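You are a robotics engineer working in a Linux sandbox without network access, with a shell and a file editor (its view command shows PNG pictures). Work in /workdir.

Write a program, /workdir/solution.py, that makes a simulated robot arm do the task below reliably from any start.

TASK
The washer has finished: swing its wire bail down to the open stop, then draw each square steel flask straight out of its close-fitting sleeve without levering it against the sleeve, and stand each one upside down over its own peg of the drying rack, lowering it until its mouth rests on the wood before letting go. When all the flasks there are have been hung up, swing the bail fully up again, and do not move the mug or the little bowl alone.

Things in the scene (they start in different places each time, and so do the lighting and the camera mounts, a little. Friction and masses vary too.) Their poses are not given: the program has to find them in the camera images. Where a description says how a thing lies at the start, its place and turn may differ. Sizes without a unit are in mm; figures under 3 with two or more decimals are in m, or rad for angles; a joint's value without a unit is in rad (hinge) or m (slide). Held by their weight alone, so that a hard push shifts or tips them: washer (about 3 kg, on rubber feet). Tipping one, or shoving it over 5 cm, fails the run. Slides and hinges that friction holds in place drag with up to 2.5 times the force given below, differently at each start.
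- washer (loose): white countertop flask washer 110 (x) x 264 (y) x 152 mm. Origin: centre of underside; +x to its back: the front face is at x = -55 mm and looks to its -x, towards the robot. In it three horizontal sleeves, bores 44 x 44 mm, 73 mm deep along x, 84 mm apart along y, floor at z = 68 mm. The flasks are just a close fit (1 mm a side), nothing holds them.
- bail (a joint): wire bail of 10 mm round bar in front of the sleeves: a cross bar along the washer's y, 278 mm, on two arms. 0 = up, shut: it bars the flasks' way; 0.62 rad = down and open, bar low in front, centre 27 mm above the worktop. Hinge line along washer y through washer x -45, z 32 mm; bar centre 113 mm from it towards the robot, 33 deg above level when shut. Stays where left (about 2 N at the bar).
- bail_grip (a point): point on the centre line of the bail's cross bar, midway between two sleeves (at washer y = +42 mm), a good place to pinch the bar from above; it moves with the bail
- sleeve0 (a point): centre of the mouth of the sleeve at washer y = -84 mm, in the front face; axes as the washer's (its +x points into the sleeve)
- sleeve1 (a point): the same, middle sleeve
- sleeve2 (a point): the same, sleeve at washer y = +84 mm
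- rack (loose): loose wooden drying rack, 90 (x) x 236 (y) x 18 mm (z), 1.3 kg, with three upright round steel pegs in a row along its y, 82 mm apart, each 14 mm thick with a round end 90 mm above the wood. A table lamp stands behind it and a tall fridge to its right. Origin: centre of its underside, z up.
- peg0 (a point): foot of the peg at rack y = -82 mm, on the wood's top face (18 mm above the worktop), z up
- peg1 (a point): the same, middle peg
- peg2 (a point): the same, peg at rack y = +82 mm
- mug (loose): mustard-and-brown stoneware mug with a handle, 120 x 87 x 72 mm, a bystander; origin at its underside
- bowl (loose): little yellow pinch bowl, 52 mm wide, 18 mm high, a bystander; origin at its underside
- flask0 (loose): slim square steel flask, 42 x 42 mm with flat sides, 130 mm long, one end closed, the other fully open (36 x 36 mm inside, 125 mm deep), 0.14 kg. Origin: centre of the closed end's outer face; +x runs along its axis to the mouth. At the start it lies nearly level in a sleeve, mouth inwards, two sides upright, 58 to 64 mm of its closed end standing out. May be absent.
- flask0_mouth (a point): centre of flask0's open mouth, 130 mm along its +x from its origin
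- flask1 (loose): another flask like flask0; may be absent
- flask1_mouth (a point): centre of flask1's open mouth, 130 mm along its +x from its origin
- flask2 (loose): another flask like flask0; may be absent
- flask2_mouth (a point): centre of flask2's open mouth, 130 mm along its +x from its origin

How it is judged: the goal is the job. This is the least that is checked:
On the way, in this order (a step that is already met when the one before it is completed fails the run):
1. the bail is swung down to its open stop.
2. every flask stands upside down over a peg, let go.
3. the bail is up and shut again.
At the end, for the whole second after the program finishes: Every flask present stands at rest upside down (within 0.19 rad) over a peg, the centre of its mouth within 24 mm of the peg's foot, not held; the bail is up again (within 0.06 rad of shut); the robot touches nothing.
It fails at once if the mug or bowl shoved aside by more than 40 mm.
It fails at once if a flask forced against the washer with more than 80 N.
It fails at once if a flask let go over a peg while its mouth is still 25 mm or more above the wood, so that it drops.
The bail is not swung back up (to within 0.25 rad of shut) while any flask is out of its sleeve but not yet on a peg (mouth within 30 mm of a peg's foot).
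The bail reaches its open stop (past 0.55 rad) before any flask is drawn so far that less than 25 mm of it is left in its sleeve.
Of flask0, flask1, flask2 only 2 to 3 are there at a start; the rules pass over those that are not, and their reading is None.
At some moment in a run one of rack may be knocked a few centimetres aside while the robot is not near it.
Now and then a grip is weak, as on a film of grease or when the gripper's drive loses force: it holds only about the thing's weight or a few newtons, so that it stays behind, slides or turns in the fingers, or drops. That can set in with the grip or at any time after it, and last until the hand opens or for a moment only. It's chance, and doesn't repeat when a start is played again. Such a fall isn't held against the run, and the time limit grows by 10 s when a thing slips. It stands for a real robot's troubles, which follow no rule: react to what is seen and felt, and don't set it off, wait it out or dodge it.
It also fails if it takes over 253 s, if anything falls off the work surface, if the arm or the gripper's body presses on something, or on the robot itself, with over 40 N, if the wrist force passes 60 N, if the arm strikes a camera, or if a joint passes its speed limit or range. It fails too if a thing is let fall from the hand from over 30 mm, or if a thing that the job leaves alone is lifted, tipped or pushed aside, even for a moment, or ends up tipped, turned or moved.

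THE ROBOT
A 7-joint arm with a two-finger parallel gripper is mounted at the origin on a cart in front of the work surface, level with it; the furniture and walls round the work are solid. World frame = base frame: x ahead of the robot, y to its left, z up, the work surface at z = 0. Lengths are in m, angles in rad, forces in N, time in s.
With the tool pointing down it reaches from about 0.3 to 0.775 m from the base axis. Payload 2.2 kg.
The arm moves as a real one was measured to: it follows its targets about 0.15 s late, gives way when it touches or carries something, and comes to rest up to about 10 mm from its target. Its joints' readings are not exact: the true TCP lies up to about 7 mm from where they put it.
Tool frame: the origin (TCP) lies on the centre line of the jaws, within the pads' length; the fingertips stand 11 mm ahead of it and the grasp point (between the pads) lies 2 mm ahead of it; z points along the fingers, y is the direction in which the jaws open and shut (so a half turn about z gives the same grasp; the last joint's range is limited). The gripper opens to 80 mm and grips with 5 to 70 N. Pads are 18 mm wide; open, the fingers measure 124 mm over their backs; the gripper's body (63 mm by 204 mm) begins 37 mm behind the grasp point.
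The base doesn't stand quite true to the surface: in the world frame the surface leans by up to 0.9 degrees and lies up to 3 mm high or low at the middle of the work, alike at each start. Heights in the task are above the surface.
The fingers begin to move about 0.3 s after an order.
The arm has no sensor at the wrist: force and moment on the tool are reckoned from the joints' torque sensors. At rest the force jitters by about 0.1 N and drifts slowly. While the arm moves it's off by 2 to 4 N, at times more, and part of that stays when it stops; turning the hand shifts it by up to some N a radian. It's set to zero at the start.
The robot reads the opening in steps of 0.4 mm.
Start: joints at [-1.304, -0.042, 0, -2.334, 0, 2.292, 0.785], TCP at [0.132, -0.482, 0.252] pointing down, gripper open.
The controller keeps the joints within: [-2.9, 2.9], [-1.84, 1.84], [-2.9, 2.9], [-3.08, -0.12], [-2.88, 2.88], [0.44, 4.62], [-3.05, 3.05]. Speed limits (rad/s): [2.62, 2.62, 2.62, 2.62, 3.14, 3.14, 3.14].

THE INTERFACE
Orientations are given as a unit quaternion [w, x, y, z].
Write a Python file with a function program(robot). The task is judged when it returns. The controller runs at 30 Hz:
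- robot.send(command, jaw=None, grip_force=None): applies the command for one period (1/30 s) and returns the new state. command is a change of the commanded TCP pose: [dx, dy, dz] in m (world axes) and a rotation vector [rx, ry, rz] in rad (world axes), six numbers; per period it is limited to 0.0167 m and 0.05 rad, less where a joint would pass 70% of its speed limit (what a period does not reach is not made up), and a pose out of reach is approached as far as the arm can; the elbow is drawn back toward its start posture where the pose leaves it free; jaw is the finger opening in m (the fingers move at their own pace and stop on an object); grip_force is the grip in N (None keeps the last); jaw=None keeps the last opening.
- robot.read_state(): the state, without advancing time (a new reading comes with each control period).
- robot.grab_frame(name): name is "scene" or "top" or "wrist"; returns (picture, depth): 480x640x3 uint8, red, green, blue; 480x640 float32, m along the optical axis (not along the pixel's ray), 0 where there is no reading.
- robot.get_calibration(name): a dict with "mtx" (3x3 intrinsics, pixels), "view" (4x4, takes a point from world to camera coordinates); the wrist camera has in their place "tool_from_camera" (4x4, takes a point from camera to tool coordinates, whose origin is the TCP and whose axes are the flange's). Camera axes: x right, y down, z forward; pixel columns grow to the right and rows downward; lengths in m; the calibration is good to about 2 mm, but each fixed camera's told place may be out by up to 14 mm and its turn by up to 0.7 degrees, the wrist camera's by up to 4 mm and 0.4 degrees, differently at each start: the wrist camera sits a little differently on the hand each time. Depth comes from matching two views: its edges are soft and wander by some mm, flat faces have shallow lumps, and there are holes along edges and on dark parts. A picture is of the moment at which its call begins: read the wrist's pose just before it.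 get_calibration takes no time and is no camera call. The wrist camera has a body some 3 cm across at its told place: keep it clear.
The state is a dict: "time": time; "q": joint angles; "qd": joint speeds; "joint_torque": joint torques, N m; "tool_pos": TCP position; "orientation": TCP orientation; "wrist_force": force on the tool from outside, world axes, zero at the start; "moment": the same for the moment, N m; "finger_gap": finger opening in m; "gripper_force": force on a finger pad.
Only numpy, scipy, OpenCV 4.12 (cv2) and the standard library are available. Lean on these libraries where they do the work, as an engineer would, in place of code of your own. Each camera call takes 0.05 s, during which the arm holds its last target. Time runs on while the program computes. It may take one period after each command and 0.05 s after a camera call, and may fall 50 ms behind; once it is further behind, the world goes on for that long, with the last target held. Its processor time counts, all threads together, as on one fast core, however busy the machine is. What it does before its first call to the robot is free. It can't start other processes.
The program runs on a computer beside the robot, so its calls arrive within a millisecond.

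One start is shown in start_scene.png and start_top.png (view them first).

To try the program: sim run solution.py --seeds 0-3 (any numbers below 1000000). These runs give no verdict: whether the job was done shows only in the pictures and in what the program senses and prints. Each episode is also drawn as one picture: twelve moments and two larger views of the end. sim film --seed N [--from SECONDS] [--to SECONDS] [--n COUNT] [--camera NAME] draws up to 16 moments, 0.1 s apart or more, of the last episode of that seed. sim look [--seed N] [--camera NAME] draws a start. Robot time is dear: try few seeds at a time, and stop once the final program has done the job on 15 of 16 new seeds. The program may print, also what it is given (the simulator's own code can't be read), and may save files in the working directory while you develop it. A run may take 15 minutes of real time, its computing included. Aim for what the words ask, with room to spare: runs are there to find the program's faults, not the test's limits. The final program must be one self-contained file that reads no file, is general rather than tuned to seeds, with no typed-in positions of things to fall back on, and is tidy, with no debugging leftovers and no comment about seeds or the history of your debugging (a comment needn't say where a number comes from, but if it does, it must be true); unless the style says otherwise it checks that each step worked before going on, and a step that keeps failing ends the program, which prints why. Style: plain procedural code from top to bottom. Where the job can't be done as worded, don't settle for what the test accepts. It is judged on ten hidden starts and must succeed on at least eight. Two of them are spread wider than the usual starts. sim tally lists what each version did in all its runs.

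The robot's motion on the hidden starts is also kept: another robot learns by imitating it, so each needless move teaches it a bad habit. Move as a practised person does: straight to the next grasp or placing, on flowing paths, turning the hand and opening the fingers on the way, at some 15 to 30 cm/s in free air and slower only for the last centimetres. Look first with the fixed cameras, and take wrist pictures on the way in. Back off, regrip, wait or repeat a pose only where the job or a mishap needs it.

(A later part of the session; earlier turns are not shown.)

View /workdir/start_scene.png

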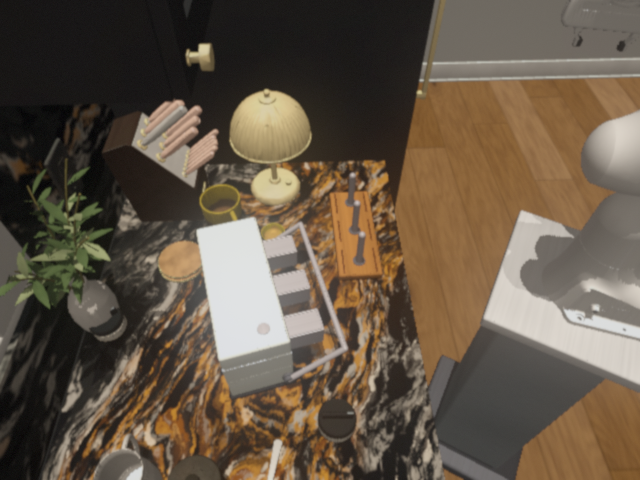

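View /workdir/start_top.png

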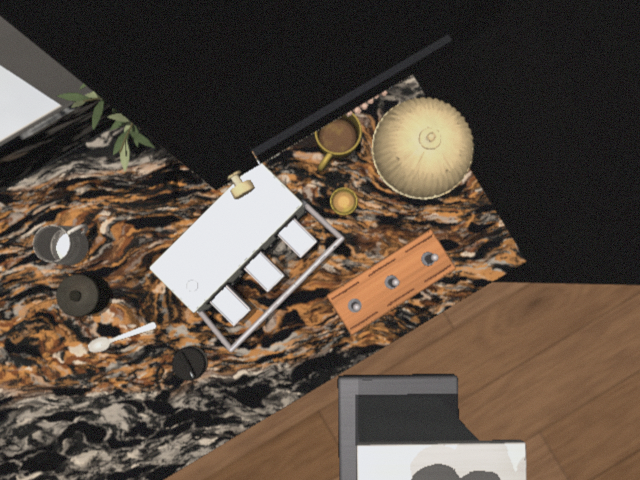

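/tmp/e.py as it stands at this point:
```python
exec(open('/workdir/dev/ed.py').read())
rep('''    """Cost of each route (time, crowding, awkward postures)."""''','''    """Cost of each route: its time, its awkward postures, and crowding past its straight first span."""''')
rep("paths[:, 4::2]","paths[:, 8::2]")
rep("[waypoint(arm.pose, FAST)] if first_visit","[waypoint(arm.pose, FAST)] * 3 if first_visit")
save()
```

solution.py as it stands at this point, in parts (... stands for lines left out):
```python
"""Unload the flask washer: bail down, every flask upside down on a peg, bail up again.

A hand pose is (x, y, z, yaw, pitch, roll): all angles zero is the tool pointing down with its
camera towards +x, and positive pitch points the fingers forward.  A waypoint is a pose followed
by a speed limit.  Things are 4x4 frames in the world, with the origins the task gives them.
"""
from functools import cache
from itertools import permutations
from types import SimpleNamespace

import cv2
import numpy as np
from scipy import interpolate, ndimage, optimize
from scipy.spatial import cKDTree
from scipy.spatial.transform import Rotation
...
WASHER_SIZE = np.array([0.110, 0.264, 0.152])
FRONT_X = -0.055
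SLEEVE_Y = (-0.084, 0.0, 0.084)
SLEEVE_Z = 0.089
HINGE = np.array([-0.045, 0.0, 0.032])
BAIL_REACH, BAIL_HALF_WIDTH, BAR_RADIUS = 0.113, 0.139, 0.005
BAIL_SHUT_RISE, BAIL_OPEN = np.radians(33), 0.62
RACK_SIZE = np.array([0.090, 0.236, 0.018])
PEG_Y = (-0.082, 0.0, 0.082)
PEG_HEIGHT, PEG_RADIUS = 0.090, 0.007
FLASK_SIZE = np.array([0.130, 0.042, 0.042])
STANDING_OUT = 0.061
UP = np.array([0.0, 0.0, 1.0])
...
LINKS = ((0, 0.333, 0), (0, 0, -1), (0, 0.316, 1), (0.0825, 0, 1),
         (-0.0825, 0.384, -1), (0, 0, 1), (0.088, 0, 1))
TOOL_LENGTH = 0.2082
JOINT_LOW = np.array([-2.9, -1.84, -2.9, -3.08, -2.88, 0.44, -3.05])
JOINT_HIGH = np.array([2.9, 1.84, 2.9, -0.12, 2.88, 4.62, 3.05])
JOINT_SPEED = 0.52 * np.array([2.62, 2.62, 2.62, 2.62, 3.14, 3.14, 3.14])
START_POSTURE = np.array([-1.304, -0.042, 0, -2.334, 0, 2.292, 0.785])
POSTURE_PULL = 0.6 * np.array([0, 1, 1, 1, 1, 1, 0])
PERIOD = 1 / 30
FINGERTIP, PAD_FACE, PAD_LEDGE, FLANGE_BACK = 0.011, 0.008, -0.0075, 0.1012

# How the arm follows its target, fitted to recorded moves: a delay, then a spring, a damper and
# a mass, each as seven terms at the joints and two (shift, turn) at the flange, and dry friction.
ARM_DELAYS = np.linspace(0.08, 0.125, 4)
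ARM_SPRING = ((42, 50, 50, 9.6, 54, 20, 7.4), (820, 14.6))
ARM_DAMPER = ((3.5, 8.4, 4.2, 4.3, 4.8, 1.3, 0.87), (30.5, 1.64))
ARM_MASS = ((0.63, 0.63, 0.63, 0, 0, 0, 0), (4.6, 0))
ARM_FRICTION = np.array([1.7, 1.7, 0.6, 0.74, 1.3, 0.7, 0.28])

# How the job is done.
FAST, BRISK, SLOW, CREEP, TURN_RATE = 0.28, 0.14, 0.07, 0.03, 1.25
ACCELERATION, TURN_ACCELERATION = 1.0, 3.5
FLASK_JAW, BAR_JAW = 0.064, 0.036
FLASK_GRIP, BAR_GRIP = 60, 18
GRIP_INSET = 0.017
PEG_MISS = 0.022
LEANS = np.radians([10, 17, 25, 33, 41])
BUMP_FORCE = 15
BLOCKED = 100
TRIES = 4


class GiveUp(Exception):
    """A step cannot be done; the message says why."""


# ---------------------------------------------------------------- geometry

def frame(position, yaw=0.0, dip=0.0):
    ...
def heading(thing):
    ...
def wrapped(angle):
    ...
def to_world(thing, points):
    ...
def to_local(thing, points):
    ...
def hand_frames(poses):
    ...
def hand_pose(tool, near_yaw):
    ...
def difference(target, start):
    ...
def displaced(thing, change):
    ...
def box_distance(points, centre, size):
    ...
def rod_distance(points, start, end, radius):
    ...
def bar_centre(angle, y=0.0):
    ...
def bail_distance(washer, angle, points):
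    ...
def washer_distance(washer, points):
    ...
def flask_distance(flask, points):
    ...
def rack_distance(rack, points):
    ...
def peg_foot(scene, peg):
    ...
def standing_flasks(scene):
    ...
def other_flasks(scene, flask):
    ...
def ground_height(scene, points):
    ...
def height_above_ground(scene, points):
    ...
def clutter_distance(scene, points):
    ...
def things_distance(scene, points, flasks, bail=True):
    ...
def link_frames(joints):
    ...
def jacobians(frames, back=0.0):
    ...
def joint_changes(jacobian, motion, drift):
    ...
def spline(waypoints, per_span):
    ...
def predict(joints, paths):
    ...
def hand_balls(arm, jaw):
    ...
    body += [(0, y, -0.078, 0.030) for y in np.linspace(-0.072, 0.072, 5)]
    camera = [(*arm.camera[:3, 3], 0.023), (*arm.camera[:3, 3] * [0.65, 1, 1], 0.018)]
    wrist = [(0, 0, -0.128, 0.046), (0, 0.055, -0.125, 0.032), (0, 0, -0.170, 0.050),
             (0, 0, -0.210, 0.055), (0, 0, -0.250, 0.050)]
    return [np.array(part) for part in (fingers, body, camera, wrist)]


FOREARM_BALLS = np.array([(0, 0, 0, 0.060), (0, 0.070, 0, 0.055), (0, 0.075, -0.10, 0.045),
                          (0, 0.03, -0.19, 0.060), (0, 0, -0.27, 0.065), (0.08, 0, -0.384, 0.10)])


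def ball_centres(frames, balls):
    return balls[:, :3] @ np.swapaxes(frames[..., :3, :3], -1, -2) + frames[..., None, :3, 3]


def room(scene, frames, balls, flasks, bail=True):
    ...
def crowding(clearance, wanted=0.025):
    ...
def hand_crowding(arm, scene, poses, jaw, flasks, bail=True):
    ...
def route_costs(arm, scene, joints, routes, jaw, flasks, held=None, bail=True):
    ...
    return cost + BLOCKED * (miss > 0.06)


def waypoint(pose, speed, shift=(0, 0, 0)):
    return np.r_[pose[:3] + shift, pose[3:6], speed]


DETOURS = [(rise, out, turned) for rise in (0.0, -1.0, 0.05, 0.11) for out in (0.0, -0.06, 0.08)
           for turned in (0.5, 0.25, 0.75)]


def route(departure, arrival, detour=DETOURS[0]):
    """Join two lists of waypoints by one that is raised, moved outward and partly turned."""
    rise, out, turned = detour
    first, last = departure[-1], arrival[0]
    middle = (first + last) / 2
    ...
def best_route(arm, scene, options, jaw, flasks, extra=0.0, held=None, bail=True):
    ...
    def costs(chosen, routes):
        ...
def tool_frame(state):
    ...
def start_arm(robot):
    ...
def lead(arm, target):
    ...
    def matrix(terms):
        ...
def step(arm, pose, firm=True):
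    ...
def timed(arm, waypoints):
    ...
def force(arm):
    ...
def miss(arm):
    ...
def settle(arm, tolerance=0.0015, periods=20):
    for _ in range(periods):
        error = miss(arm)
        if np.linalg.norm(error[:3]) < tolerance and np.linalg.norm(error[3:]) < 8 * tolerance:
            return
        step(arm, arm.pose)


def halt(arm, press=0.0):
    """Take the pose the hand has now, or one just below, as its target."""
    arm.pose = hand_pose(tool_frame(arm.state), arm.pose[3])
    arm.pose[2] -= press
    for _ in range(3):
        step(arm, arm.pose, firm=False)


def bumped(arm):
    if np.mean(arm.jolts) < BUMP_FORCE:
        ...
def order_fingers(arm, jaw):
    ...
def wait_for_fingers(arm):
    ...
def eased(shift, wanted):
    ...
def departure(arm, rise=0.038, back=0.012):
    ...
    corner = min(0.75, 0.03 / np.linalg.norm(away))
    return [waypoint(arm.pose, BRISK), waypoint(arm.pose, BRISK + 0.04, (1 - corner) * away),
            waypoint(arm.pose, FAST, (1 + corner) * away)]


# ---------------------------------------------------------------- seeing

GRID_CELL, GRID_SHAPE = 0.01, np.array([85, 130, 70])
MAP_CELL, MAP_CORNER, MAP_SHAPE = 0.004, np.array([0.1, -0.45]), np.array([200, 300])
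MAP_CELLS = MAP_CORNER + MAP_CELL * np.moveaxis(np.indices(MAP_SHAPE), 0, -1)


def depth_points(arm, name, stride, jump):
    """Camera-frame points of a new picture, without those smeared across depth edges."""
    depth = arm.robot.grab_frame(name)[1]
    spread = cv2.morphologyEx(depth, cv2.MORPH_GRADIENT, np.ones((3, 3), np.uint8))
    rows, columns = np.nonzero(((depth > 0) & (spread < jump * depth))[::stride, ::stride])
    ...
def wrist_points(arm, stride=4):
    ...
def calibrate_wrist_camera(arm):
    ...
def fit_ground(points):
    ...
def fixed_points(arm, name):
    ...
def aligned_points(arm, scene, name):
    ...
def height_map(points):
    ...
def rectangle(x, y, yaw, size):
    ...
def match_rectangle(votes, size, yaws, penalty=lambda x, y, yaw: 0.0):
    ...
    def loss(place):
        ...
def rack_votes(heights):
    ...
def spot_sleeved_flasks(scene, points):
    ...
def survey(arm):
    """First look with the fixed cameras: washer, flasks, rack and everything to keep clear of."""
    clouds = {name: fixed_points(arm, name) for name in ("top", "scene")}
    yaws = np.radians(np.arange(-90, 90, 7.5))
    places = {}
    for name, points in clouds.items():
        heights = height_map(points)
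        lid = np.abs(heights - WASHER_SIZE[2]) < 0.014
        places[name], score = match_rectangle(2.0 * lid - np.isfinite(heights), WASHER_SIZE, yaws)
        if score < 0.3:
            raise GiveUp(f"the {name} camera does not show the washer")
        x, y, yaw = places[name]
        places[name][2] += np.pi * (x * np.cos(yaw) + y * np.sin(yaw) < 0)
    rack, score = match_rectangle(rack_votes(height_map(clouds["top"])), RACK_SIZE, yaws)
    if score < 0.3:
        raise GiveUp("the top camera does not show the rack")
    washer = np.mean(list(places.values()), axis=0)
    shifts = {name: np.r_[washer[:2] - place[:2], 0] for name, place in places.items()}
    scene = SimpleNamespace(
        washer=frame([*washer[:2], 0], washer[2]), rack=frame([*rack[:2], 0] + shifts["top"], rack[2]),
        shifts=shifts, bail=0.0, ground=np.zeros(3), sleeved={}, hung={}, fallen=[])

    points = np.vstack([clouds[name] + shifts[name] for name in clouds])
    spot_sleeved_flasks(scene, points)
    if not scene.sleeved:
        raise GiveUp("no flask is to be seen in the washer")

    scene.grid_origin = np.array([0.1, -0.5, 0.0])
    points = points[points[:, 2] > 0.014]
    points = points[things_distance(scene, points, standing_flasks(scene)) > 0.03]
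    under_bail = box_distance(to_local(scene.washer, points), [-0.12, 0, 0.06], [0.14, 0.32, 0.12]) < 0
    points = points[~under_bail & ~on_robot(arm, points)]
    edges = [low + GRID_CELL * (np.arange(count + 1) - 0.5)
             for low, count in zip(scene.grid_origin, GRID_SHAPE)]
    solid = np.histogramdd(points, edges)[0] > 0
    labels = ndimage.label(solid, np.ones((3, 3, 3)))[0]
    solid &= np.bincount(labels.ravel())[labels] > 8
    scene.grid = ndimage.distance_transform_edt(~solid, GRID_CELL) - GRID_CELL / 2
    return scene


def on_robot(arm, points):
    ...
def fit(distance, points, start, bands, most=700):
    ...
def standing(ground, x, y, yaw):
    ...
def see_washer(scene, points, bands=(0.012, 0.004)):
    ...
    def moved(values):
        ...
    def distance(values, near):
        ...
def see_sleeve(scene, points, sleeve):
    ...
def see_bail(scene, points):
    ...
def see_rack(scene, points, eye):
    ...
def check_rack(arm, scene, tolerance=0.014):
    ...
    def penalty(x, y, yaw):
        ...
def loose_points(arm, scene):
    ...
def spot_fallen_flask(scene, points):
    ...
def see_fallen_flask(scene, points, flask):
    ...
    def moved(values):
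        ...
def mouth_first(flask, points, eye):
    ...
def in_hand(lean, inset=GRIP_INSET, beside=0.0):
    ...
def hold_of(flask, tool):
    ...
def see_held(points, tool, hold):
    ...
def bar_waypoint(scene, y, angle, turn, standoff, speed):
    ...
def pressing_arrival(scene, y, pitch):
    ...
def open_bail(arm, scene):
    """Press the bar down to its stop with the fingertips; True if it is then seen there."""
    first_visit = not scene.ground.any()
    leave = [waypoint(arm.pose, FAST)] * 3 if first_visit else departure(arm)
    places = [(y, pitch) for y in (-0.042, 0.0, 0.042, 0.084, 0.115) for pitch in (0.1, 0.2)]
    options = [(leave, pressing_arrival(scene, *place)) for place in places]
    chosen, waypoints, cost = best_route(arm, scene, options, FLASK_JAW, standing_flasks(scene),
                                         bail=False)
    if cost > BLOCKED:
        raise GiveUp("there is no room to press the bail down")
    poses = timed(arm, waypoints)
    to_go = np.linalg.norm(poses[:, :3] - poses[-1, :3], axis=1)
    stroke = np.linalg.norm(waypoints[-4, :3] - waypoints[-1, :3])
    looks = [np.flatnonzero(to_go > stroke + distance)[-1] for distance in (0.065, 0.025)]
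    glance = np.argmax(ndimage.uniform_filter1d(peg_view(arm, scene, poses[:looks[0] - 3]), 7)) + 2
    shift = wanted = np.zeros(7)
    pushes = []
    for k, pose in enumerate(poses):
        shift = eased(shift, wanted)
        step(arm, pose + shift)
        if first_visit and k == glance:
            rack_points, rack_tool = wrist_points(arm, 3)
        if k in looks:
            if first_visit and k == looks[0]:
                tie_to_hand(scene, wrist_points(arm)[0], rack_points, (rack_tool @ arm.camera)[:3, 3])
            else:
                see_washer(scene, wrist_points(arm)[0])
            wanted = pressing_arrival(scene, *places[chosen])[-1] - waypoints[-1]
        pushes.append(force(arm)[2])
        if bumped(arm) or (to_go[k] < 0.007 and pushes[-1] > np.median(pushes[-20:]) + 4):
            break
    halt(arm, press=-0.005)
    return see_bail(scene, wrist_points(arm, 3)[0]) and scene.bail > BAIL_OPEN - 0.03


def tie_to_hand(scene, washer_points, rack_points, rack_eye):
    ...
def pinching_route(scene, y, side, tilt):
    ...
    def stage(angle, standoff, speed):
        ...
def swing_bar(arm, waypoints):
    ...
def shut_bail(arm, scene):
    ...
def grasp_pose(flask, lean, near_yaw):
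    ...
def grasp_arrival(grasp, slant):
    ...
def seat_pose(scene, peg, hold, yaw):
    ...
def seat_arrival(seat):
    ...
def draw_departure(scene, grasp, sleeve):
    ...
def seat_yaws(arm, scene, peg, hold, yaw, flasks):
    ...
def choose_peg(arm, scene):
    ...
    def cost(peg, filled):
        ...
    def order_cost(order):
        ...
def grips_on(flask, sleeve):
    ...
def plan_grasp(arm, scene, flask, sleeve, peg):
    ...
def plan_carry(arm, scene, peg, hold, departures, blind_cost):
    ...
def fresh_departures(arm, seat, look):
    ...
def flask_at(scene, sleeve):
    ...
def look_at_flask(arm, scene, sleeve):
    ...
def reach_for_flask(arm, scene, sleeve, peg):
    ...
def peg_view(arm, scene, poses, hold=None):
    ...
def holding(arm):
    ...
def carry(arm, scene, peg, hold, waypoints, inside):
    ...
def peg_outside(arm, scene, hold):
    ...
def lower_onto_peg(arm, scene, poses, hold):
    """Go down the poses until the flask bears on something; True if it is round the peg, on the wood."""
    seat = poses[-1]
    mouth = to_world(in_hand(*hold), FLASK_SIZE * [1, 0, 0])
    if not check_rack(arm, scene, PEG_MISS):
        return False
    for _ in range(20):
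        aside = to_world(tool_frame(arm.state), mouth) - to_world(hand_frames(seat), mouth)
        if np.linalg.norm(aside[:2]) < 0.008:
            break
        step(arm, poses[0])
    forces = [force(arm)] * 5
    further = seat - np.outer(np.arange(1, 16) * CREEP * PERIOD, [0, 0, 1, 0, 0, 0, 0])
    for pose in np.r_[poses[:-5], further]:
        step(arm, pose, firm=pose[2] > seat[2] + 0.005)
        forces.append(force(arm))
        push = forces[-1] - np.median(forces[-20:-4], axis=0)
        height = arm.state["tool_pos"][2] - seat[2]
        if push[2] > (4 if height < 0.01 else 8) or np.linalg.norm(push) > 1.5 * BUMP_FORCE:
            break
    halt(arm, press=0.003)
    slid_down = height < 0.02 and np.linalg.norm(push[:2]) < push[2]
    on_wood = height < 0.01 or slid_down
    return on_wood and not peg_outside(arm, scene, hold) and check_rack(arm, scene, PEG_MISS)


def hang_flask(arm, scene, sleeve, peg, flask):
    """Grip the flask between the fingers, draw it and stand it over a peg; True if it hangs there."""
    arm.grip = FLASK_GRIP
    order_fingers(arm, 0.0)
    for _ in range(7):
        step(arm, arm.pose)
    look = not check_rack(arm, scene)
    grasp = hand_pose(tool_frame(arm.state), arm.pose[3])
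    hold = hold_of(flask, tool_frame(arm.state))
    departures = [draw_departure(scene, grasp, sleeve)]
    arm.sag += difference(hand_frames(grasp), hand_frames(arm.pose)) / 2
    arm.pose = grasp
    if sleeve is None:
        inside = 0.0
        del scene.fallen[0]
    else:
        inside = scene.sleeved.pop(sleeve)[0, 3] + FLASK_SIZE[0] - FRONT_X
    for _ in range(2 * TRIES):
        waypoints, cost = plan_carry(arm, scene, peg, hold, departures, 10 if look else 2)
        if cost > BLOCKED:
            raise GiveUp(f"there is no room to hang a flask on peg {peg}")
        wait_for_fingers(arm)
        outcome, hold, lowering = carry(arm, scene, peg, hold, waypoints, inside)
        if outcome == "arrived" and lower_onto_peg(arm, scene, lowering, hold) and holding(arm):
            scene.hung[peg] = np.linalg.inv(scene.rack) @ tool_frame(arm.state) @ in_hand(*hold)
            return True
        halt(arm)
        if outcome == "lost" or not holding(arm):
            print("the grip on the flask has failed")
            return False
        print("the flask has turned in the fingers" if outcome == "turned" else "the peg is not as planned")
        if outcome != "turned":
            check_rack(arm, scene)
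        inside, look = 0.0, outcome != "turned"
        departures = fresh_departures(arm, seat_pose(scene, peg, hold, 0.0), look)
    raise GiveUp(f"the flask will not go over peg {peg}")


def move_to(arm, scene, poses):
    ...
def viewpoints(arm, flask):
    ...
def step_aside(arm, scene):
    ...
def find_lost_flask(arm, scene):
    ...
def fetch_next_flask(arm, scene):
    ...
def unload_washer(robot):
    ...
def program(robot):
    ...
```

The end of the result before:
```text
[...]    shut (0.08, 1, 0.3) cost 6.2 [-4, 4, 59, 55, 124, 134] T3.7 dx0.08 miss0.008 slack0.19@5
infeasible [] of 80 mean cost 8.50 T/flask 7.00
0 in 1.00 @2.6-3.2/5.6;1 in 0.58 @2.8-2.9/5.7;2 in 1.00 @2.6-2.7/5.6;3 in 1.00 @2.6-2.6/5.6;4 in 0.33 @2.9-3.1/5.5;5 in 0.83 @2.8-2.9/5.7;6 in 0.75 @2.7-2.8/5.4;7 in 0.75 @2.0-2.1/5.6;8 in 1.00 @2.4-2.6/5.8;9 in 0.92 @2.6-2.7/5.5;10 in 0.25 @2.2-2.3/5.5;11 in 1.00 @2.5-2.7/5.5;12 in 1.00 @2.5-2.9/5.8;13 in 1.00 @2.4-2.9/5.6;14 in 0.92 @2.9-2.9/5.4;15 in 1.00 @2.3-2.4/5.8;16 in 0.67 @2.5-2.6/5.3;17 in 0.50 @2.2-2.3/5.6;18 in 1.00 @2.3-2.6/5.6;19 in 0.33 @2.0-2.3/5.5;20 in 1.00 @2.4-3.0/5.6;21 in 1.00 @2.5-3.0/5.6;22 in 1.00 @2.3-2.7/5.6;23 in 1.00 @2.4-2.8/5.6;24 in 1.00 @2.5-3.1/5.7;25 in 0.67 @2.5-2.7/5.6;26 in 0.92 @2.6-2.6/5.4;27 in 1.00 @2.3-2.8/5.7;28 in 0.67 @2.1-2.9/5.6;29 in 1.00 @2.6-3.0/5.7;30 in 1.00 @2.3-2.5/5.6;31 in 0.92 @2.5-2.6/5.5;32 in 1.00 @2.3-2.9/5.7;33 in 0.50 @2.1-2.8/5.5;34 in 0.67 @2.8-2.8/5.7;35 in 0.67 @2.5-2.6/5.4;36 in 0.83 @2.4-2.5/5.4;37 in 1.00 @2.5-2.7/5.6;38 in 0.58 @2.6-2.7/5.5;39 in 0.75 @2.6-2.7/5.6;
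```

```bash
cd /workdir && cat > /tmp/e.py <<'E'
exec(open('/workdir/dev/ed.py').read())
rep('''def halt(arm, press=0.0):
    """Take the pose the hand has now, or one just below, as its target."""
    arm.pose = hand_pose(tool_frame(arm.state), arm.pose[3])
    arm.pose[2] -= press
''','''def halt(arm, rise=0.0):
    """Take the pose the hand has now, raised by this much, as its target."""
    arm.pose = hand_pose(tool_frame(arm.state), arm.pose[3])
    arm.pose[2] += rise
''')
rep("halt(arm, press=-0.005)","halt(arm, rise=0.005)"); rep("halt(arm, press=0.003)","halt(arm, rise=-0.003)")
rep("if score < 0.3:","if score < 0.2:")
grid='''GRID_CELL, GRID_SHAPE = 0.01, np.array([85, 130, 70])
MAP_CELL, MAP_CORNER, MAP_SHAPE = 0.004, np.array([0.1, -0.45]), np.array([200, 300])
MAP_CELLS = MAP_CORNER + MAP_CELL * np.moveaxis(np.indices(MAP_SHAPE), 0, -1)
'''
rep(grid+'\n\n','')
fore='''FOREARM_BALLS = np.array([(0, 0, 0, 0.060), (0, 0.070, 0, 0.055), (0, 0.075, -0.10, 0.045),
                          (0, 0.03, -0.19, 0.060), (0, 0, -0.27, 0.065), (0.08, 0, -0.384, 0.10)])
'''
rep(fore+'\n\n','')
det='''DETOURS = [(rise, out, turned) for rise in (0.0, -1.0, 0.05, 0.11) for out in (0.0, -0.06, 0.08)
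           for turned in (0.5, 0.25, 0.75)]
'''
rep(det+'\n\n','')
rep("FLANGE_BACK = 0.011, 0.008, -0.0075, 0.1012\n","FLANGE_BACK = 0.011, 0.008, -0.0075, 0.1012\n"+fore)
rep("    scene.grid_origin = np.array([0.1, -0.5, 0.0])\n","")
rep("shifts=shifts, bail=0.0, ground=np.zeros(3), sleeved={}, hung={}, fallen=[])","shifts=shifts, grid_origin=np.array(GRID_CORNER), ground=np.zeros(3), bail=0.0,\n        sleeved={}, hung={}, fallen=[])")
between("# How the job is done.","class GiveUp",'''# The work area, as a grid of room to move in and as a map of heights.
GRID_CELL, GRID_CORNER, GRID_SHAPE = 0.01, (0.1, -0.5, 0.0), np.array([85, 130, 70])
MAP_CELL, MAP_CORNER, MAP_SHAPE = 0.004, np.array([0.1, -0.45]), np.array([200, 300])
MAP_CELLS = MAP_CORNER + MAP_CELL * np.moveaxis(np.indices(MAP_SHAPE), 0, -1)

# How the job is done.
FAST, BRISK, SLOW, CREEP, TURN_RATE = 0.28, 0.14, 0.07, 0.03, 1.25
ACCELERATION, TURN_ACCELERATION = 1.0, 3.5
FLASK_JAW, BAR_JAW = 0.064, 0.036
FLASK_GRIP, BAR_GRIP = 60, 18
GRIP_INSET = 0.017  # of the grasp point from the flask's closed end
LEANS = np.radians([10, 17, 25, 33, 41])  # of the fingers towards the mouth of a sleeved flask
PEG_MISS = 0.022  # a shift of the rack that would leave the peg outside the flask
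BUMP_FORCE = 15
BLOCKED = 100  # a route that costs more than this cannot be taken
TRIES = 4
'''+det+'\n\n')
rep('''    arm.sag += difference(hand_frames(grasp), hand_frames(arm.pose)) / 2
''','''    # The closing fingers draw the hand into line with the flask; do not pull it back against them.
    arm.sag += difference(hand_frames(grasp), hand_frames(arm.pose)) / 2
''')
rep('''by a speed limit.  Things are 4x4 frames in the world, with the origins the task gives them.
''','''by a speed limit.  Things are 4x4 frames, with the origins the task gives them: the washer, the rack
and fallen flasks in the world, sleeved flasks in the washer's frame, hung ones in the rack's.
''')
save()
E
python3 /tmp/e.py; python3 - <<'E'
import ast,re
s=open('/workdir/solution.py').read(); t=ast.parse(s)
for i,l in enumerate(s.split('\n'),1):
    if len(l)>105: print(i,len(l),l)
names=[n.name for n in t.body if isinstance(n,(ast.FunctionDef,ast.ClassDef))]+[x.id for n in t.body if isinstance(n,ast.Assign) for y in n.targets for x in ast.walk(y) if isinstance(x,ast.Name)]
print('unused',[n for n in names if len(re.findall(r'\b'+n+r'\b',s))<2])
for f in ast.walk(t):
    if isinstance(f,ast.FunctionDef):
        used={x.id for x in ast.walk(f) if isinstance(x,ast.Name) and isinstance(x.ctx,ast.Load)}
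        st={x.id for x in ast.walk(f) if isinstance(x,ast.Name) and isinstance(x.ctx,ast.Store)}|{a.arg for a in f.args.args}
        if st-used-{'_'}: print(f.name,'unused',st-used-{'_'})
        if st&set(names): print(f.name,'shadows',st&set(names))
E
sed -n '/^# -* the bail/,$p' solution.py
```

```text
692 107     return displaced(frame([x, y, ground @ [x, y, 1]], yaw), np.array([0, 0, 0, ground[1], -ground[0], 0]))
1367 108         print("the flask has turned in the fingers" if outcome == "turned" else "the peg is not as planned")
1377 107     options = [(departure(arm), [waypoint(pose, FAST, 0.01 * UP), waypoint(pose, FAST)]) for pose in poses]
1409 106     move_to(arm, scene, [np.array([0.35 * np.cos(b), 0.35 * np.sin(b), 0.32, b, 0, 0]) for b in bearings])
unused []
route_costs shadows {'miss'}
route shadows {'departure'}
reach_for_flask unused {'inset'}
# ---------------------------------------------------------------- the bail

def bar_waypoint(scene, y, angle, turn, standoff, speed):
    """The hand, turned from the washer's heading, with the bar this far ahead of its TCP."""
    attitude = np.r_[0, 0, 0, heading(scene.washer) + turn[0], turn[1:]]
    bar = to_world(scene.washer, bar_centre(angle, y))
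    return waypoint(attitude, speed, bar - standoff * hand_frames(attitude)[:3, 2])


def pressing_arrival(scene, y, pitch):
    """Waypoints that bring the fingertips down on the bar and go with it to just past its stop."""
    touch, turn = FINGERTIP + BAR_RADIUS, (0, pitch, 0)
    start = min(scene.bail, BAIL_OPEN - 0.2) - 0.03
    stages = [(start, touch + 0.10, FAST), (start, touch + 0.04, BRISK), (start, touch, SLOW),
              ((start + BAIL_OPEN - 0.1) / 2, touch, SLOW + 0.03), (BAIL_OPEN - 0.1, touch, SLOW - 0.02),
              (BAIL_OPEN + 0.03, touch, CREEP / 2)]
    return [bar_waypoint(scene, y, angle, turn, standoff, speed) for angle, standoff, speed in stages]


def open_bail(arm, scene):
    """Press the bar down to its stop with the fingertips; True if it is then seen there."""
    first_visit = not scene.ground.any()
    leave = [waypoint(arm.pose, FAST)] * 3 if first_visit else departure(arm)
    places = [(y, pitch) for y in (-0.042, 0.0, 0.042, 0.084, 0.115) for pitch in (0.1, 0.2)]
    options = [(leave, pressing_arrival(scene, *place)) for place in places]
    chosen, waypoints, cost = best_route(arm, scene, options, FLASK_JAW, standing_flasks(scene),
                                         bail=False)
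    if cost > BLOCKED:
        raise GiveUp("there is no room to press the bail down")
    poses = timed(arm, waypoints)
    to_go = np.linalg.norm(poses[:, :3] - poses[-1, :3], axis=1)
    stroke = np.linalg.norm(waypoints[-4, :3] - waypoints[-1, :3])
    looks = [np.flatnonzero(to_go > stroke + distance)[-1] for distance in (0.065, 0.025)]
    glance = np.argmax(ndimage.uniform_filter1d(peg_view(arm, scene, poses[:looks[0] - 3]), 7)) + 2
    shift = wanted = np.zeros(7)
    pushes = []
    for k, pose in enumerate(poses):
        shift = eased(shift, wanted)
        step(arm, pose + shift)
        if first_visit and k == glance:
            rack_points, rack_tool = wrist_points(arm, 3)
        if k in looks:
            if first_visit and k == looks[0]:
                tie_to_hand(scene, wrist_points(arm)[0], rack_points, (rack_tool @ arm.camera)[:3, 3])
            else:
                see_washer(scene, wrist_points(arm)[0])
            wanted = pressing_arrival(scene, *places[chosen])[-1] - waypoints[-1]
        pushes.append(force(arm)[2])
        if bumped(arm) or (to_go[k] < 0.007 and pushes[-1] > np.median(pushes[-20:]) + 4):
            break
    halt(arm, rise=0.005)
    return see_bail(scene, wrist_points(arm, 3)[0]) and scene.bail > BAIL_OPEN - 0.03


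def tie_to_hand(scene, washer_points, rack_points, rack_eye):
    """Move what the fixed cameras saw to where the first wrist pictures of washer and rack put it."""
    scene.ground = fit_ground(washer_points)
    before = scene.washer[:2, 3]
    if not see_washer(scene, washer_points, (0.025, 0.01, 0.004)):
        raise GiveUp("the wrist camera does not find the washer where the fixed cameras saw it")
    for place in (scene.grid_origin, scene.rack[:3, 3], *scene.shifts.values()):
        place[:2] += scene.washer[:2, 3] - before
    scene.rack[2, 3] = ground_height(scene, scene.rack[:3, 3])
    before = scene.rack[:2, 3]
    if see_rack(scene, rack_points, rack_eye):
        scene.shifts["top"][:2] += scene.rack[:2, 3] - before


def pinching_route(scene, y, side, tilt):
    """Waypoints that bring the fingers astride the bar, that swing it shut, and that leave it.

    The hand leans away from the washer so that its body clears it, the more the nearer it is.
    As the bar turns between the pads it rolls along them, and the hand allows for that."""
    def stage(angle, standoff, speed):
        lean = np.interp(angle, [0, BAIL_OPEN], [0.38, tilt]) - 2.5 * standoff
        rolled = 1.2 * BAR_RADIUS * (scene.bail - angle)
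        turn = (side * np.pi / 2, 0, -side * lean)
        return bar_waypoint(scene, y, angle, turn, standoff + rolled - 0.001, speed)

    bail = scene.bail
    return ([stage(bail, 0.10, FAST), stage(bail, 0.04, BRISK), stage(bail, 0, SLOW)],
            [stage(bail, 0, SLOW), stage(0.75 * bail, 0, BRISK), stage(0.45 * bail, 0, BRISK),
             stage(0.15 * bail, 0, SLOW), stage(-0.025, 0, CREEP)],
            [stage(0, 0, BRISK), stage(0, 0.025, BRISK), stage(0, 0.05, BRISK)])


def swing_bar(arm, waypoints):
    """Take the pinched bar along the waypoints, giving way across its path, until it is at its stop."""
    poses = timed(arm, waypoints)
    along = np.r_[poses[-1, :3] - poses[0, :3], 0, 0, 0]
    along /= np.linalg.norm(along)
    unloaded, pulls = arm.sag.copy(), []
    for pose in np.pad(poses, [(0, 25), (0, 0)], "edge"):
        step(arm, pose)
        arm.sag = unloaded + along * (along @ (arm.sag - unloaded))
        pulls.append(-force(arm) @ along[:3])
        to_go = (poses[-1, :3] - arm.state["tool_pos"]) @ along[:3]
        stopped = to_go < 0.0015 or (to_go < 0.004 and pulls[-1] > np.median(pulls) + 4)
        if stopped or bumped(arm) or arm.state["finger_gap"] < BAR_RADIUS:
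            break
    arm.sag = unloaded


def shut_bail(arm, scene):
    """Pinch the bar from above and swing it up to its stop; True if it is then seen there."""
    places = [(y, side, tilt) for y in (-0.042, 0.0, 0.042, 0.08, 0.112) for side in (1, -1)
              for tilt in (0.2, 0.3)]
    options = [(departure(arm), sum(pinching_route(scene, *place)[:2], [])) for place in places]
    chosen, waypoints, cost = best_route(arm, scene, options, BAR_JAW, standing_flasks(scene),
                                         bail=False)
    if cost > BLOCKED:
        raise GiveUp("there is no room to pinch the bail")
    wait_for_fingers(arm)
    waypoints = waypoints[:-5]
    poses = timed(arm, waypoints)
    look = np.flatnonzero(np.linalg.norm(poses[:, :3] - poses[-1, :3], axis=1) > 0.055)[-1]
    shift = wanted = np.zeros(7)
    for k, pose in enumerate(poses):
        shift = eased(shift, wanted)
        if np.linalg.norm(pose[:3] - poses[0, :3]) > 0.05 or k == look:
            arm.jaw, arm.grip = BAR_JAW, BAR_GRIP
        step(arm, pose + shift)
        if k == look:
            points = wrist_points(arm)[0]
            see_washer(scene, points)
            see_bail(scene, points)
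            wanted = pinching_route(scene, *places[chosen])[0][-1] - waypoints[-1]
        if bumped(arm):
            return False
    order_fingers(arm, 0.0)
    check_rack(arm, scene)
    wait_for_fingers(arm)

    _, swing, leave = pinching_route(scene, *places[chosen])
    if len(scene.hung) == scene.count:
        swing_bar(arm, np.array(swing))
    arm.jaw, arm.ordered = BAR_JAW, arm.state["time"]
    halt(arm)
    wait_for_fingers(arm)
    for pose in timed(arm, np.array(leave) + np.r_[arm.pose - leave[0][:6], 0]):
        step(arm, pose)
    points = wrist_points(arm, 3)[0]
    see_bail(scene, points)
    see_washer(scene, points)
    return see_bail(scene, points) and scene.bail < 0.03


# ---------------------------------------------------------------- the flasks

def grasp_pose(flask, lean, near_yaw):
    return hand_pose(flask @ np.linalg.inv(in_hand(lean)), near_yaw)


def grasp_arrival(grasp, slant):
    """Waypoints that slide the open fingers over a flask, slanting in from its closed end."""
    way = np.array([-np.sin(slant) * np.cos(grasp[3]), -np.sin(slant) * np.sin(grasp[3]), np.cos(slant)])
    return [waypoint(grasp, FAST, 0.075 * way), waypoint(grasp, BRISK, 0.035 * way),
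            waypoint(grasp, SLOW)]


def seat_pose(scene, peg, hold, yaw):
    """The pose in which the held flask stands upright on the wood round a peg."""
    pose = np.array([0, 0, 0, yaw, hold[0] - np.pi / 2, 0])
    mouth = to_world(hand_frames(pose) @ in_hand(*hold), FLASK_SIZE * [1, 0, 0])
    pose[:3] = peg_foot(scene, peg) - mouth
    return pose


def seat_arrival(seat):
    """Waypoints that bring the mouth over the peg and straight down to the wood."""
    return [waypoint(seat, speed, height * UP) for height, speed in
            ((PEG_HEIGHT + 0.045, BRISK + 0.04), (PEG_HEIGHT - 0.012, SLOW), (0.04, BRISK),
             (0.012, SLOW), (0.0, CREEP))]


def draw_departure(scene, grasp, sleeve):
    """Waypoints that draw a flask straight out of its sleeve, or lift it if it is in none."""
    if sleeve is None:
        return [waypoint(grasp, speed, height * UP) for height, speed in
                ((0, SLOW), (0.02, SLOW), (0.06, BRISK), (0.13, FAST))]
    flask = scene.sleeved[sleeve]
    inside = flask[0, 3] + FLASK_SIZE[0] - FRONT_X
    out, droop = -scene.washer[:3, 0], flask[2, 0]
    level = waypoint(grasp, SLOW, droop * (FLASK_SIZE[0] - inside - GRIP_INSET) * UP)
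    level[4] -= droop
    lifted = waypoint(level, BRISK + 0.03, (inside + 0.018) * out + 0.075 * UP)
    lifted[4] = 0.0
    return [waypoint(grasp, SLOW), waypoint(level, SLOW + 0.02, (inside - 0.002) * out),
            waypoint(level, SLOW, (inside + 0.016) * out), lifted]


def seat_yaws(arm, scene, peg, hold, yaw, flasks):
    """Headings of the hand round a peg, best first by room and turning, and the best one's cost."""
    yaws = yaw + np.radians(np.arange(-200, 201, 8))
    foot = peg_foot(scene, peg)
    poses = np.tile(seat_pose(scene, peg, hold, 0.0), (len(yaws), 1))
    poses[:, :3] = foot + Rotation.from_euler("z", yaws).apply(poses[0, :3] - foot)
    poses[:, 3] = yaws
    lowering = poses[:, None] + np.outer([0, 0.05, 0.11], [0, 0, 1, 0, 0, 0])
    cost = hand_crowding(arm, scene, lowering, FLASK_JAW, flasks) + np.abs(yaws - yaw) / TURN_RATE
    cost += BLOCKED * (np.abs(yaws - np.arctan2(foot[1], foot[0])) > 3.05)
    return yaws[np.argsort(cost)], cost.min()


def choose_peg(arm, scene):
    """The next peg, from the order of filling in which hung flasks are least in the hand's way."""
    @cache
    def cost(peg, filled):
        flasks = [scene.rack @ flask for flask in scene.hung.values()]
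        flasks += [frame(peg_foot(scene, other) + FLASK_SIZE[0] * UP, heading(scene.rack), np.pi / 2)
                   for other in filled]
        total = seat_yaws(arm, scene, peg, (LEANS[2],), heading(scene.washer), flasks)[1]
        sleeve = sleeves[len(filled)]
        if sleeve is not None:
            grasp = grasp_pose(flask_at(scene, sleeve), LEANS[2], 0.0)
            draw = spline(np.array(draw_departure(scene, grasp, sleeve)), 4)
            total += hand_crowding(arm, scene, draw, FLASK_SIZE[1], flasks)
        return total

    def order_cost(order):
        distances = [np.linalg.norm(peg_foot(scene, peg) - scene.washer[:3, 3]) for peg in order]
        reaching_past = np.sum(np.diff(distances) > 0.02)
        return 1.5 * reaching_past + sum(cost(peg, frozenset(order[:k])) for k, peg in enumerate(order))

    sleeves = [None] * len(scene.fallen) + sorted(scene.sleeved)
    free = [peg for peg in range(len(PEG_Y)) if peg not in scene.hung]
    return free[0] if len(free) == 1 else min(permutations(free, len(sleeves)), key=order_cost)[0]


def grips_on(flask, sleeve):
    """The (lean, pose) pairs in which the hand could take a flask from above by its closed end."""
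    radial = np.arctan2(flask[1, 3], flask[0, 3])
    if sleeve is not None:
        return [(lean, grasp_pose(flask, lean, radial)) for lean in LEANS]
    grips = []
    for quarter in range(4):
        rolled = displaced(flask, np.r_[0, 0, 0, flask[:3, 0] * quarter * np.pi / 2])
        for lean in np.radians([6, 18, 30, 45, 60, 75, 90]):
            pose = grasp_pose(rolled, lean, radial + np.pi / 4)
            if abs(pose[4]) < 0.85 and abs(pose[5]) < 0.8:
                grips.append((lean, pose))
    return grips


def plan_grasp(arm, scene, flask, sleeve, peg):
    """The grip for a flask, chosen with the hanging in mind: its lean, the way there, the cost."""
    flasks, others = standing_flasks(scene), other_flasks(scene, flask)
    grips = grips_on(flask, sleeve)
    if not grips:
        return None, None, np.inf
    leave = departure(arm)
    routes = np.array([route(leave, grasp_arrival(grasp, 0.5)) for _, grasp in grips])
    joints = predict(arm.state["q"], spline(routes, 8))[0][:, -1]
    which, carries = [], []
    for k, (lean, grasp) in enumerate(grips):
        for yaw in seat_yaws(arm, scene, peg, (lean,), grasp[3], others)[0][:4]:
            which.append(k)
            carries.append(route(draw_departure(scene, grasp, sleeve),
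                                 seat_arrival(seat_pose(scene, peg, (lean,), yaw))))
    held = np.array([in_hand(grips[k][0]) for k in which])
    later = route_costs(arm, scene, joints[which], np.array(carries), FLASK_SIZE[1], others, held)
    slants = (0.2, 0.8)
    later = np.repeat(np.minimum(later.reshape(len(grips), -1).min(1), BLOCKED / 2), len(slants))
    options = [(leave, grasp_arrival(grasp, slant)) for _, grasp in grips for slant in slants]
    chosen, waypoints, cost = best_route(arm, scene, options, FLASK_JAW, flasks, later)
    return grips[chosen // len(slants)][0], waypoints, cost


def plan_carry(arm, scene, peg, hold, departures, blind_cost):
    """The way by one of the departures to the held flask's seat round a peg, and its cost.

    A way on which the wrist camera never sees the pegs costs blind_cost more."""
    flasks = standing_flasks(scene)
    yaws = seat_yaws(arm, scene, peg, hold, arm.pose[3], flasks)[0][:8]
    options = [(leave, seat_arrival(seat_pose(scene, peg, hold, yaw)))
               for leave in departures for yaw in yaws]
    views = np.array([peg_view(arm, scene, spline(route(*option), 3), hold).max() for option in options])
    held = np.array([in_hand(*hold)] * len(options))
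    return best_route(arm, scene, options, FLASK_SIZE[1], flasks,
                      blind_cost * np.clip(1 - views / 0.6, 0, 1), held)[1:]


def fresh_departures(arm, seat, look):
    """Departures from mid-carry; if the rack needs a look, also by way of a view from either side."""
    leave = departure(arm, np.clip(seat[2] + PEG_HEIGHT + 0.008 - arm.pose[2], 0.004, 0.1), back=0.0)
    if not look:
        return [leave]
    views = [waypoint(leave[-1], FAST, frame(0, arm.pose[3])[:3, :3] @ [0.08, side, 0.02])
             for side in (-0.07, 0.07)]
    for view in views:
        view[4] = max(view[4], -0.3)
    return [[*leave, last] for last in (leave[-1], *views)]


def flask_at(scene, sleeve):
    """The frame of the flask in a sleeve, or of the first fallen one if sleeve is None."""
    return scene.fallen[0] if sleeve is None else scene.washer @ scene.sleeved[sleeve]


def look_at_flask(arm, scene, sleeve):
    """Update a flask's place from a wrist picture, or forget it and return False if it is gone."""
    points = wrist_points(arm)[0]
    if sleeve is None:
        flask = see_fallen_flask(scene, points, scene.fallen[0])
        scene.fallen[:1] = [] if flask is None else [flask]
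        return flask is not None
    see_washer(scene, points)
    scene.sleeved[sleeve] = see_sleeve(scene, points, sleeve)
    if scene.sleeved[sleeve] is None:
        del scene.sleeved[sleeve]
    return sleeve in scene.sleeved


def reach_for_flask(arm, scene, sleeve, peg):
    """Bring the open fingers round a flask; the flask's frame, turned to suit the hand, or None."""
    flask = flask_at(scene, sleeve)
    lean, inset, beside = hold_of(flask, tool_frame(arm.state))
    grasp = grasp_pose(flask, lean, arm.pose[3])
    in_line = sleeve is not None and abs(beside) < 0.015 and abs(grasp[3] - arm.pose[3]) < 0.1
    if in_line and np.linalg.norm(grasp[:3] - arm.pose[:3]) < 0.06:
        waypoints = np.linspace(waypoint(arm.pose, BRISK), waypoint(grasp, SLOW), 3)
    else:
        lean, waypoints, cost = plan_grasp(arm, scene, flask, sleeve, peg)
        if cost > BLOCKED:
            raise GiveUp("there is no room for the hand to take the next flask")
    wait_for_fingers(arm)
    poses = timed(arm, waypoints)
    planned = np.linalg.inv(flask) @ hand_frames(poses[-1])
    far = np.flatnonzero(np.linalg.norm(poses[:, :3] - poses[-1, :3], axis=1) > 0.04)
    shift = wanted = np.zeros(7)
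    for k, pose in enumerate(poses):
        shift = eased(shift, wanted)
        step(arm, pose + shift)
        if len(far) and k == far[-1]:
            if not look_at_flask(arm, scene, sleeve):
                halt(arm)
                return None
            flask = flask_at(scene, sleeve)
            grasp = (hand_pose(flask @ planned, pose[3]) if sleeve is None
                     else grasp_pose(flask, lean, pose[3]))
            wanted = np.r_[grasp - poses[-1, :6], 0]
        if bumped(arm):
            return None
    arm.pose = (poses[-1] + wanted)[:6]
    settle(arm, 0.005)
    return hand_frames(arm.pose) @ in_hand(lean)


def peg_view(arm, scene, poses, hold=None):
    """For each pose, the share of the free pegs that the wrist camera sees past fingers and flask."""
    spots = np.array([peg_foot(scene, peg) + height * UP for height in (0.01, 0.035, 0.06, 0.085)
                      for peg in range(len(PEG_Y)) if peg not in scene.hung])
    seen = ball_centres(np.linalg.inv(hand_frames(poses) @ arm.camera), spots)
    across, down = seen[..., 0] / seen[..., 2], seen[..., 1] / seen[..., 2]
    visible = (seen[..., 2] > 0) & (np.abs(across) < 0.7) & (down > -0.52) & (down < 0.28)
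    if hold is not None:
        sights = seen / np.linalg.norm(seen, axis=-1, keepdims=True)
        rays = sights[:, :, None] * np.linspace(0.06, 0.2, 12)[:, None]
        visible &= flask_distance(np.linalg.inv(arm.camera) @ in_hand(*hold), rays).min(-1) > 0.004
    return np.mean(visible, axis=1)


def holding(arm):
    return arm.state["finger_gap"] > FLASK_SIZE[1] - 0.008


def carry(arm, scene, peg, hold, waypoints, inside):
    """Take the held flask, with this length in a sleeve, to just over its peg, watching all the way.

    Returns how it went ("arrived", "lost", "turned" in the fingers, or "rack" not as planned),
    the hold as last seen, and the rest of the poses."""
    poses = timed(arm, waypoints)
    seat = poses[-1, :6]
    over_peg = np.flatnonzero(poses[:, 2] > seat[2] + PEG_HEIGHT + 0.008)[-1]
    view = peg_view(arm, scene, poses[:max(over_peg - 15, 1)], hold)
    good = np.flatnonzero(view >= 0.75 * view.max()) + 3
    looks = {np.argmax(poses[:, 2] > poses[0, 2] + 0.035), over_peg - 8}
    if view.any():
        looks.add(good[2 * len(good) // 3])
    shift = wanted = np.zeros(7)
    for k, pose in enumerate(poses[:over_peg]):
        shift = eased(shift, wanted)
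        step(arm, pose + shift)
        still_inside = inside - np.linalg.norm(pose[:3] - poses[0, :3]) > 0.025
        weak = arm.state["gripper_force"] < FLASK_GRIP / 2
        if not holding(arm) or (weak and still_inside):
            return "lost", hold, None
        if weak and looks.isdisjoint(range(k - 3, k + 6)):
            looks.add(k + 5)
        if bumped(arm):
            return "lost" if still_inside else "rack", hold, None
        if k in looks:
            points, tool = wrist_points(arm)
            seen = see_held(points, tool, hold)
            hold = hold if seen is None else seen
            points = points[flask_distance(tool @ in_hand(*hold), points) > 0.015]
            if not see_rack(scene, points, (tool @ arm.camera)[:3, 3]):
                return "rack", hold, None
            wanted = np.r_[seat_pose(scene, peg, hold, seat[3]) - seat, 0]
            if np.linalg.norm(wanted[:3]) > 0.025 or abs(wanted[4]) > 0.12:
                return "turned", hold, None
    return "arrived", hold, poses[over_peg:] + wanted


def peg_outside(arm, scene, hold):
    """Whether the wrist camera shows a peg close beside the lowered flask."""
    points, tool = wrist_points(arm)
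    flask = tool @ in_hand(*hold)
    x, y, z = to_local(flask, points).T
    points = points[(x > 0.04) & (x < FLASK_SIZE[0] - 0.015) & (np.hypot(y, z) < 0.055)]
    for other in standing_flasks(scene):
        points = points[flask_distance(other, points) > 0.014]
    return np.sum(flask_distance(flask, points) > 0.007) > 150


def lower_onto_peg(arm, scene, poses, hold):
    """Go down the poses until the flask bears on something; True if it is round the peg, on the wood."""
    seat = poses[-1]
    mouth = to_world(in_hand(*hold), FLASK_SIZE * [1, 0, 0])
    if not check_rack(arm, scene, PEG_MISS):
        return False
    for _ in range(20):
        aside = to_world(tool_frame(arm.state), mouth) - to_world(hand_frames(seat), mouth)
        if np.linalg.norm(aside[:2]) < 0.008:
            break
        step(arm, poses[0])
    forces = [force(arm)] * 5
    further = seat - np.outer(np.arange(1, 16) * CREEP * PERIOD, [0, 0, 1, 0, 0, 0, 0])
    for pose in np.r_[poses[:-5], further]:
        step(arm, pose, firm=pose[2] > seat[2] + 0.005)
        forces.append(force(arm))
        push = forces[-1] - np.median(forces[-20:-4], axis=0)
        height = arm.state["tool_pos"][2] - seat[2]
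        if push[2] > (4 if height < 0.01 else 8) or np.linalg.norm(push) > 1.5 * BUMP_FORCE:
            break
    halt(arm, rise=-0.003)
    slid_down = height < 0.02 and np.linalg.norm(push[:2]) < push[2]
    on_wood = height < 0.01 or slid_down
    return on_wood and not peg_outside(arm, scene, hold) and check_rack(arm, scene, PEG_MISS)


def hang_flask(arm, scene, sleeve, peg, flask):
    """Grip the flask between the fingers, draw it and stand it over a peg; True if it hangs there."""
    arm.grip = FLASK_GRIP
    order_fingers(arm, 0.0)
    for _ in range(7):
        step(arm, arm.pose)
    look = not check_rack(arm, scene)
    grasp = hand_pose(tool_frame(arm.state), arm.pose[3])
    hold = hold_of(flask, tool_frame(arm.state))
    departures = [draw_departure(scene, grasp, sleeve)]
    # The closing fingers draw the hand into line with the flask; do not pull it back against them.
    arm.sag += difference(hand_frames(grasp), hand_frames(arm.pose)) / 2
    arm.pose = grasp
    if sleeve is None:
        inside = 0.0
        del scene.fallen[0]
    else:
        inside = scene.sleeved.pop(sleeve)[0, 3] + FLASK_SIZE[0] - FRONT_X
    for _ in range(2 * TRIES):
        waypoints, cost = plan_carry(arm, scene, peg, hold, departures, 10 if look else 2)
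        if cost > BLOCKED:
            raise GiveUp(f"there is no room to hang a flask on peg {peg}")
        wait_for_fingers(arm)
        outcome, hold, lowering = carry(arm, scene, peg, hold, waypoints, inside)
        if outcome == "arrived" and lower_onto_peg(arm, scene, lowering, hold) and holding(arm):
            scene.hung[peg] = np.linalg.inv(scene.rack) @ tool_frame(arm.state) @ in_hand(*hold)
            return True
        halt(arm)
        if outcome == "lost" or not holding(arm):
            print("the grip on the flask has failed")
            return False
        print("the flask has turned in the fingers" if outcome == "turned" else "the peg is not as planned")
        if outcome != "turned":
            check_rack(arm, scene)
        inside, look = 0.0, outcome != "turned"
        departures = fresh_departures(arm, seat_pose(scene, peg, hold, 0.0), look)
    raise GiveUp(f"the flask will not go over peg {peg}")


def move_to(arm, scene, poses):
    """Move the empty hand to whichever of the poses is easiest to reach."""
    options = [(departure(arm), [waypoint(pose, FAST, 0.01 * UP), waypoint(pose, FAST)]) for pose in poses]
    waypoints, cost = best_route(arm, scene, options, FLASK_JAW, standing_flasks(scene))[1:]
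    if cost > BLOCKED:
        raise GiveUp("there is no room to go and look for the fallen flask")
    for pose in timed(arm, waypoints):
        step(arm, pose)
        if bumped(arm):
            return
    settle(arm, 0.01)


def viewpoints(arm, flask):
    """Hand poses from which the wrist camera sees a fallen flask and into one of its ends."""
    middle = to_world(flask, FLASK_SIZE * [0.5, 0, 0])
    radial = np.arctan2(middle[1], middle[0])
    poses = []
    for side in (-1, 1):
        away = side * flask[:3, 0] * [1, 1, 0]
        eye = middle + 0.16 * away + 0.24 * UP
        sight = -0.4 * away - UP
        sight /= np.linalg.norm(sight)
        for yaw in radial + np.radians([-45, 0, 45, 90, 135]):
            down = np.cross(sight, [np.sin(yaw), -np.cos(yaw), 0])
            down /= np.linalg.norm(down)
            camera = np.r_[np.c_[np.cross(down, sight), down, sight, eye], [[0, 0, 0, 1]]]
            poses.append(hand_pose(camera @ np.linalg.inv(arm.camera), yaw))
    return poses


def step_aside(arm, scene):
    """Take the hand up and to one side, out of the fixed cameras' way."""
    bearings = np.arctan2(arm.pose[1], arm.pose[0]) + np.array([-0.7, 0.7])
    move_to(arm, scene, [np.array([0.35 * np.cos(b), 0.35 * np.sin(b), 0.32, b, 0, 0]) for b in bearings])


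def find_lost_flask(arm, scene):
    """Find the flask that is not accounted for, and note it as in its sleeve, fallen or hung."""
    check_rack(arm, scene)
    for second_look in (False, True):
        if second_look:
            step_aside(arm, scene)
        points = loose_points(arm, scene)
        spot_sleeved_flasks(scene, points)
        if len(standing_flasks(scene)) >= scene.count:
            return
        flask = spot_fallen_flask(scene, points)
        if flask is not None:
            break
    else:
        raise GiveUp("a flask fell and is nowhere to be seen")
    scene.fallen.append(flask)
    move_to(arm, scene, viewpoints(arm, flask))
    points, tool = wrist_points(arm, 3)
    flask = see_fallen_flask(scene, points, flask)
    scene.fallen.pop()
    if flask is not None:
        flask = mouth_first(flask, points, (tool @ arm.camera)[:3, 3])
    if flask is None:
        return
    mouth = to_world(flask, FLASK_SIZE * [1, 0, 0])
    for peg in range(len(PEG_Y)):
        if flask[2, 0] < -0.98 and np.linalg.norm(mouth - peg_foot(scene, peg)) < 0.022:
            scene.hung[peg] = np.linalg.inv(scene.rack) @ flask
            return
    scene.fallen.append(flask)


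def fetch_next_flask(arm, scene):
    """One try at taking a flask to the rack; True if it hangs there."""
    if len(standing_flasks(scene)) < scene.count:
        find_lost_flask(arm, scene)
    if len(standing_flasks(scene)) < scene.count or len(scene.hung) == scene.count:
        return False
    peg = choose_peg(arm, scene)
    sleeve = None if scene.fallen else min(scene.sleeved)
    flask = reach_for_flask(arm, scene, sleeve, peg)
    if flask is None:
        return False
    hung = hang_flask(arm, scene, sleeve, peg, flask)
    order_fingers(arm, FLASK_JAW)
    if not hung:
        wait_for_fingers(arm)
        flask = None if sleeve is None else see_sleeve(scene, wrist_points(arm)[0], sleeve)
        if flask is not None:
            scene.sleeved[sleeve] = flask
    return hung


# ---------------------------------------------------------------- the job

def unload_washer(robot):
    arm = start_arm(robot)
    calibrate_wrist_camera(arm)
    scene = survey(arm)
    scene.count = len(scene.sleeved)

    if not any(open_bail(arm, scene) for _ in range(TRIES)):
        raise GiveUp("the bail does not go down to its stop")

    mishaps = 0
    while mishaps < 2 * TRIES:
        if len(scene.hung) < scene.count:
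            mishaps += not fetch_next_flask(arm, scene)
        elif shut_bail(arm, scene):
            print(f"{scene.count} flasks hung up and the bail shut")
            return
        else:
            mishaps += 1
    raise GiveUp(f"too many failed tries, with {len(scene.hung)} of {scene.count} flasks hung up"
                 f" and the bail at {scene.bail:.2f} rad")


def program(robot):
    cv2.setNumThreads(1)
    try:
        unload_washer(robot)
    except GiveUp as reason:
        print(f"Gave up: {reason}.")
```

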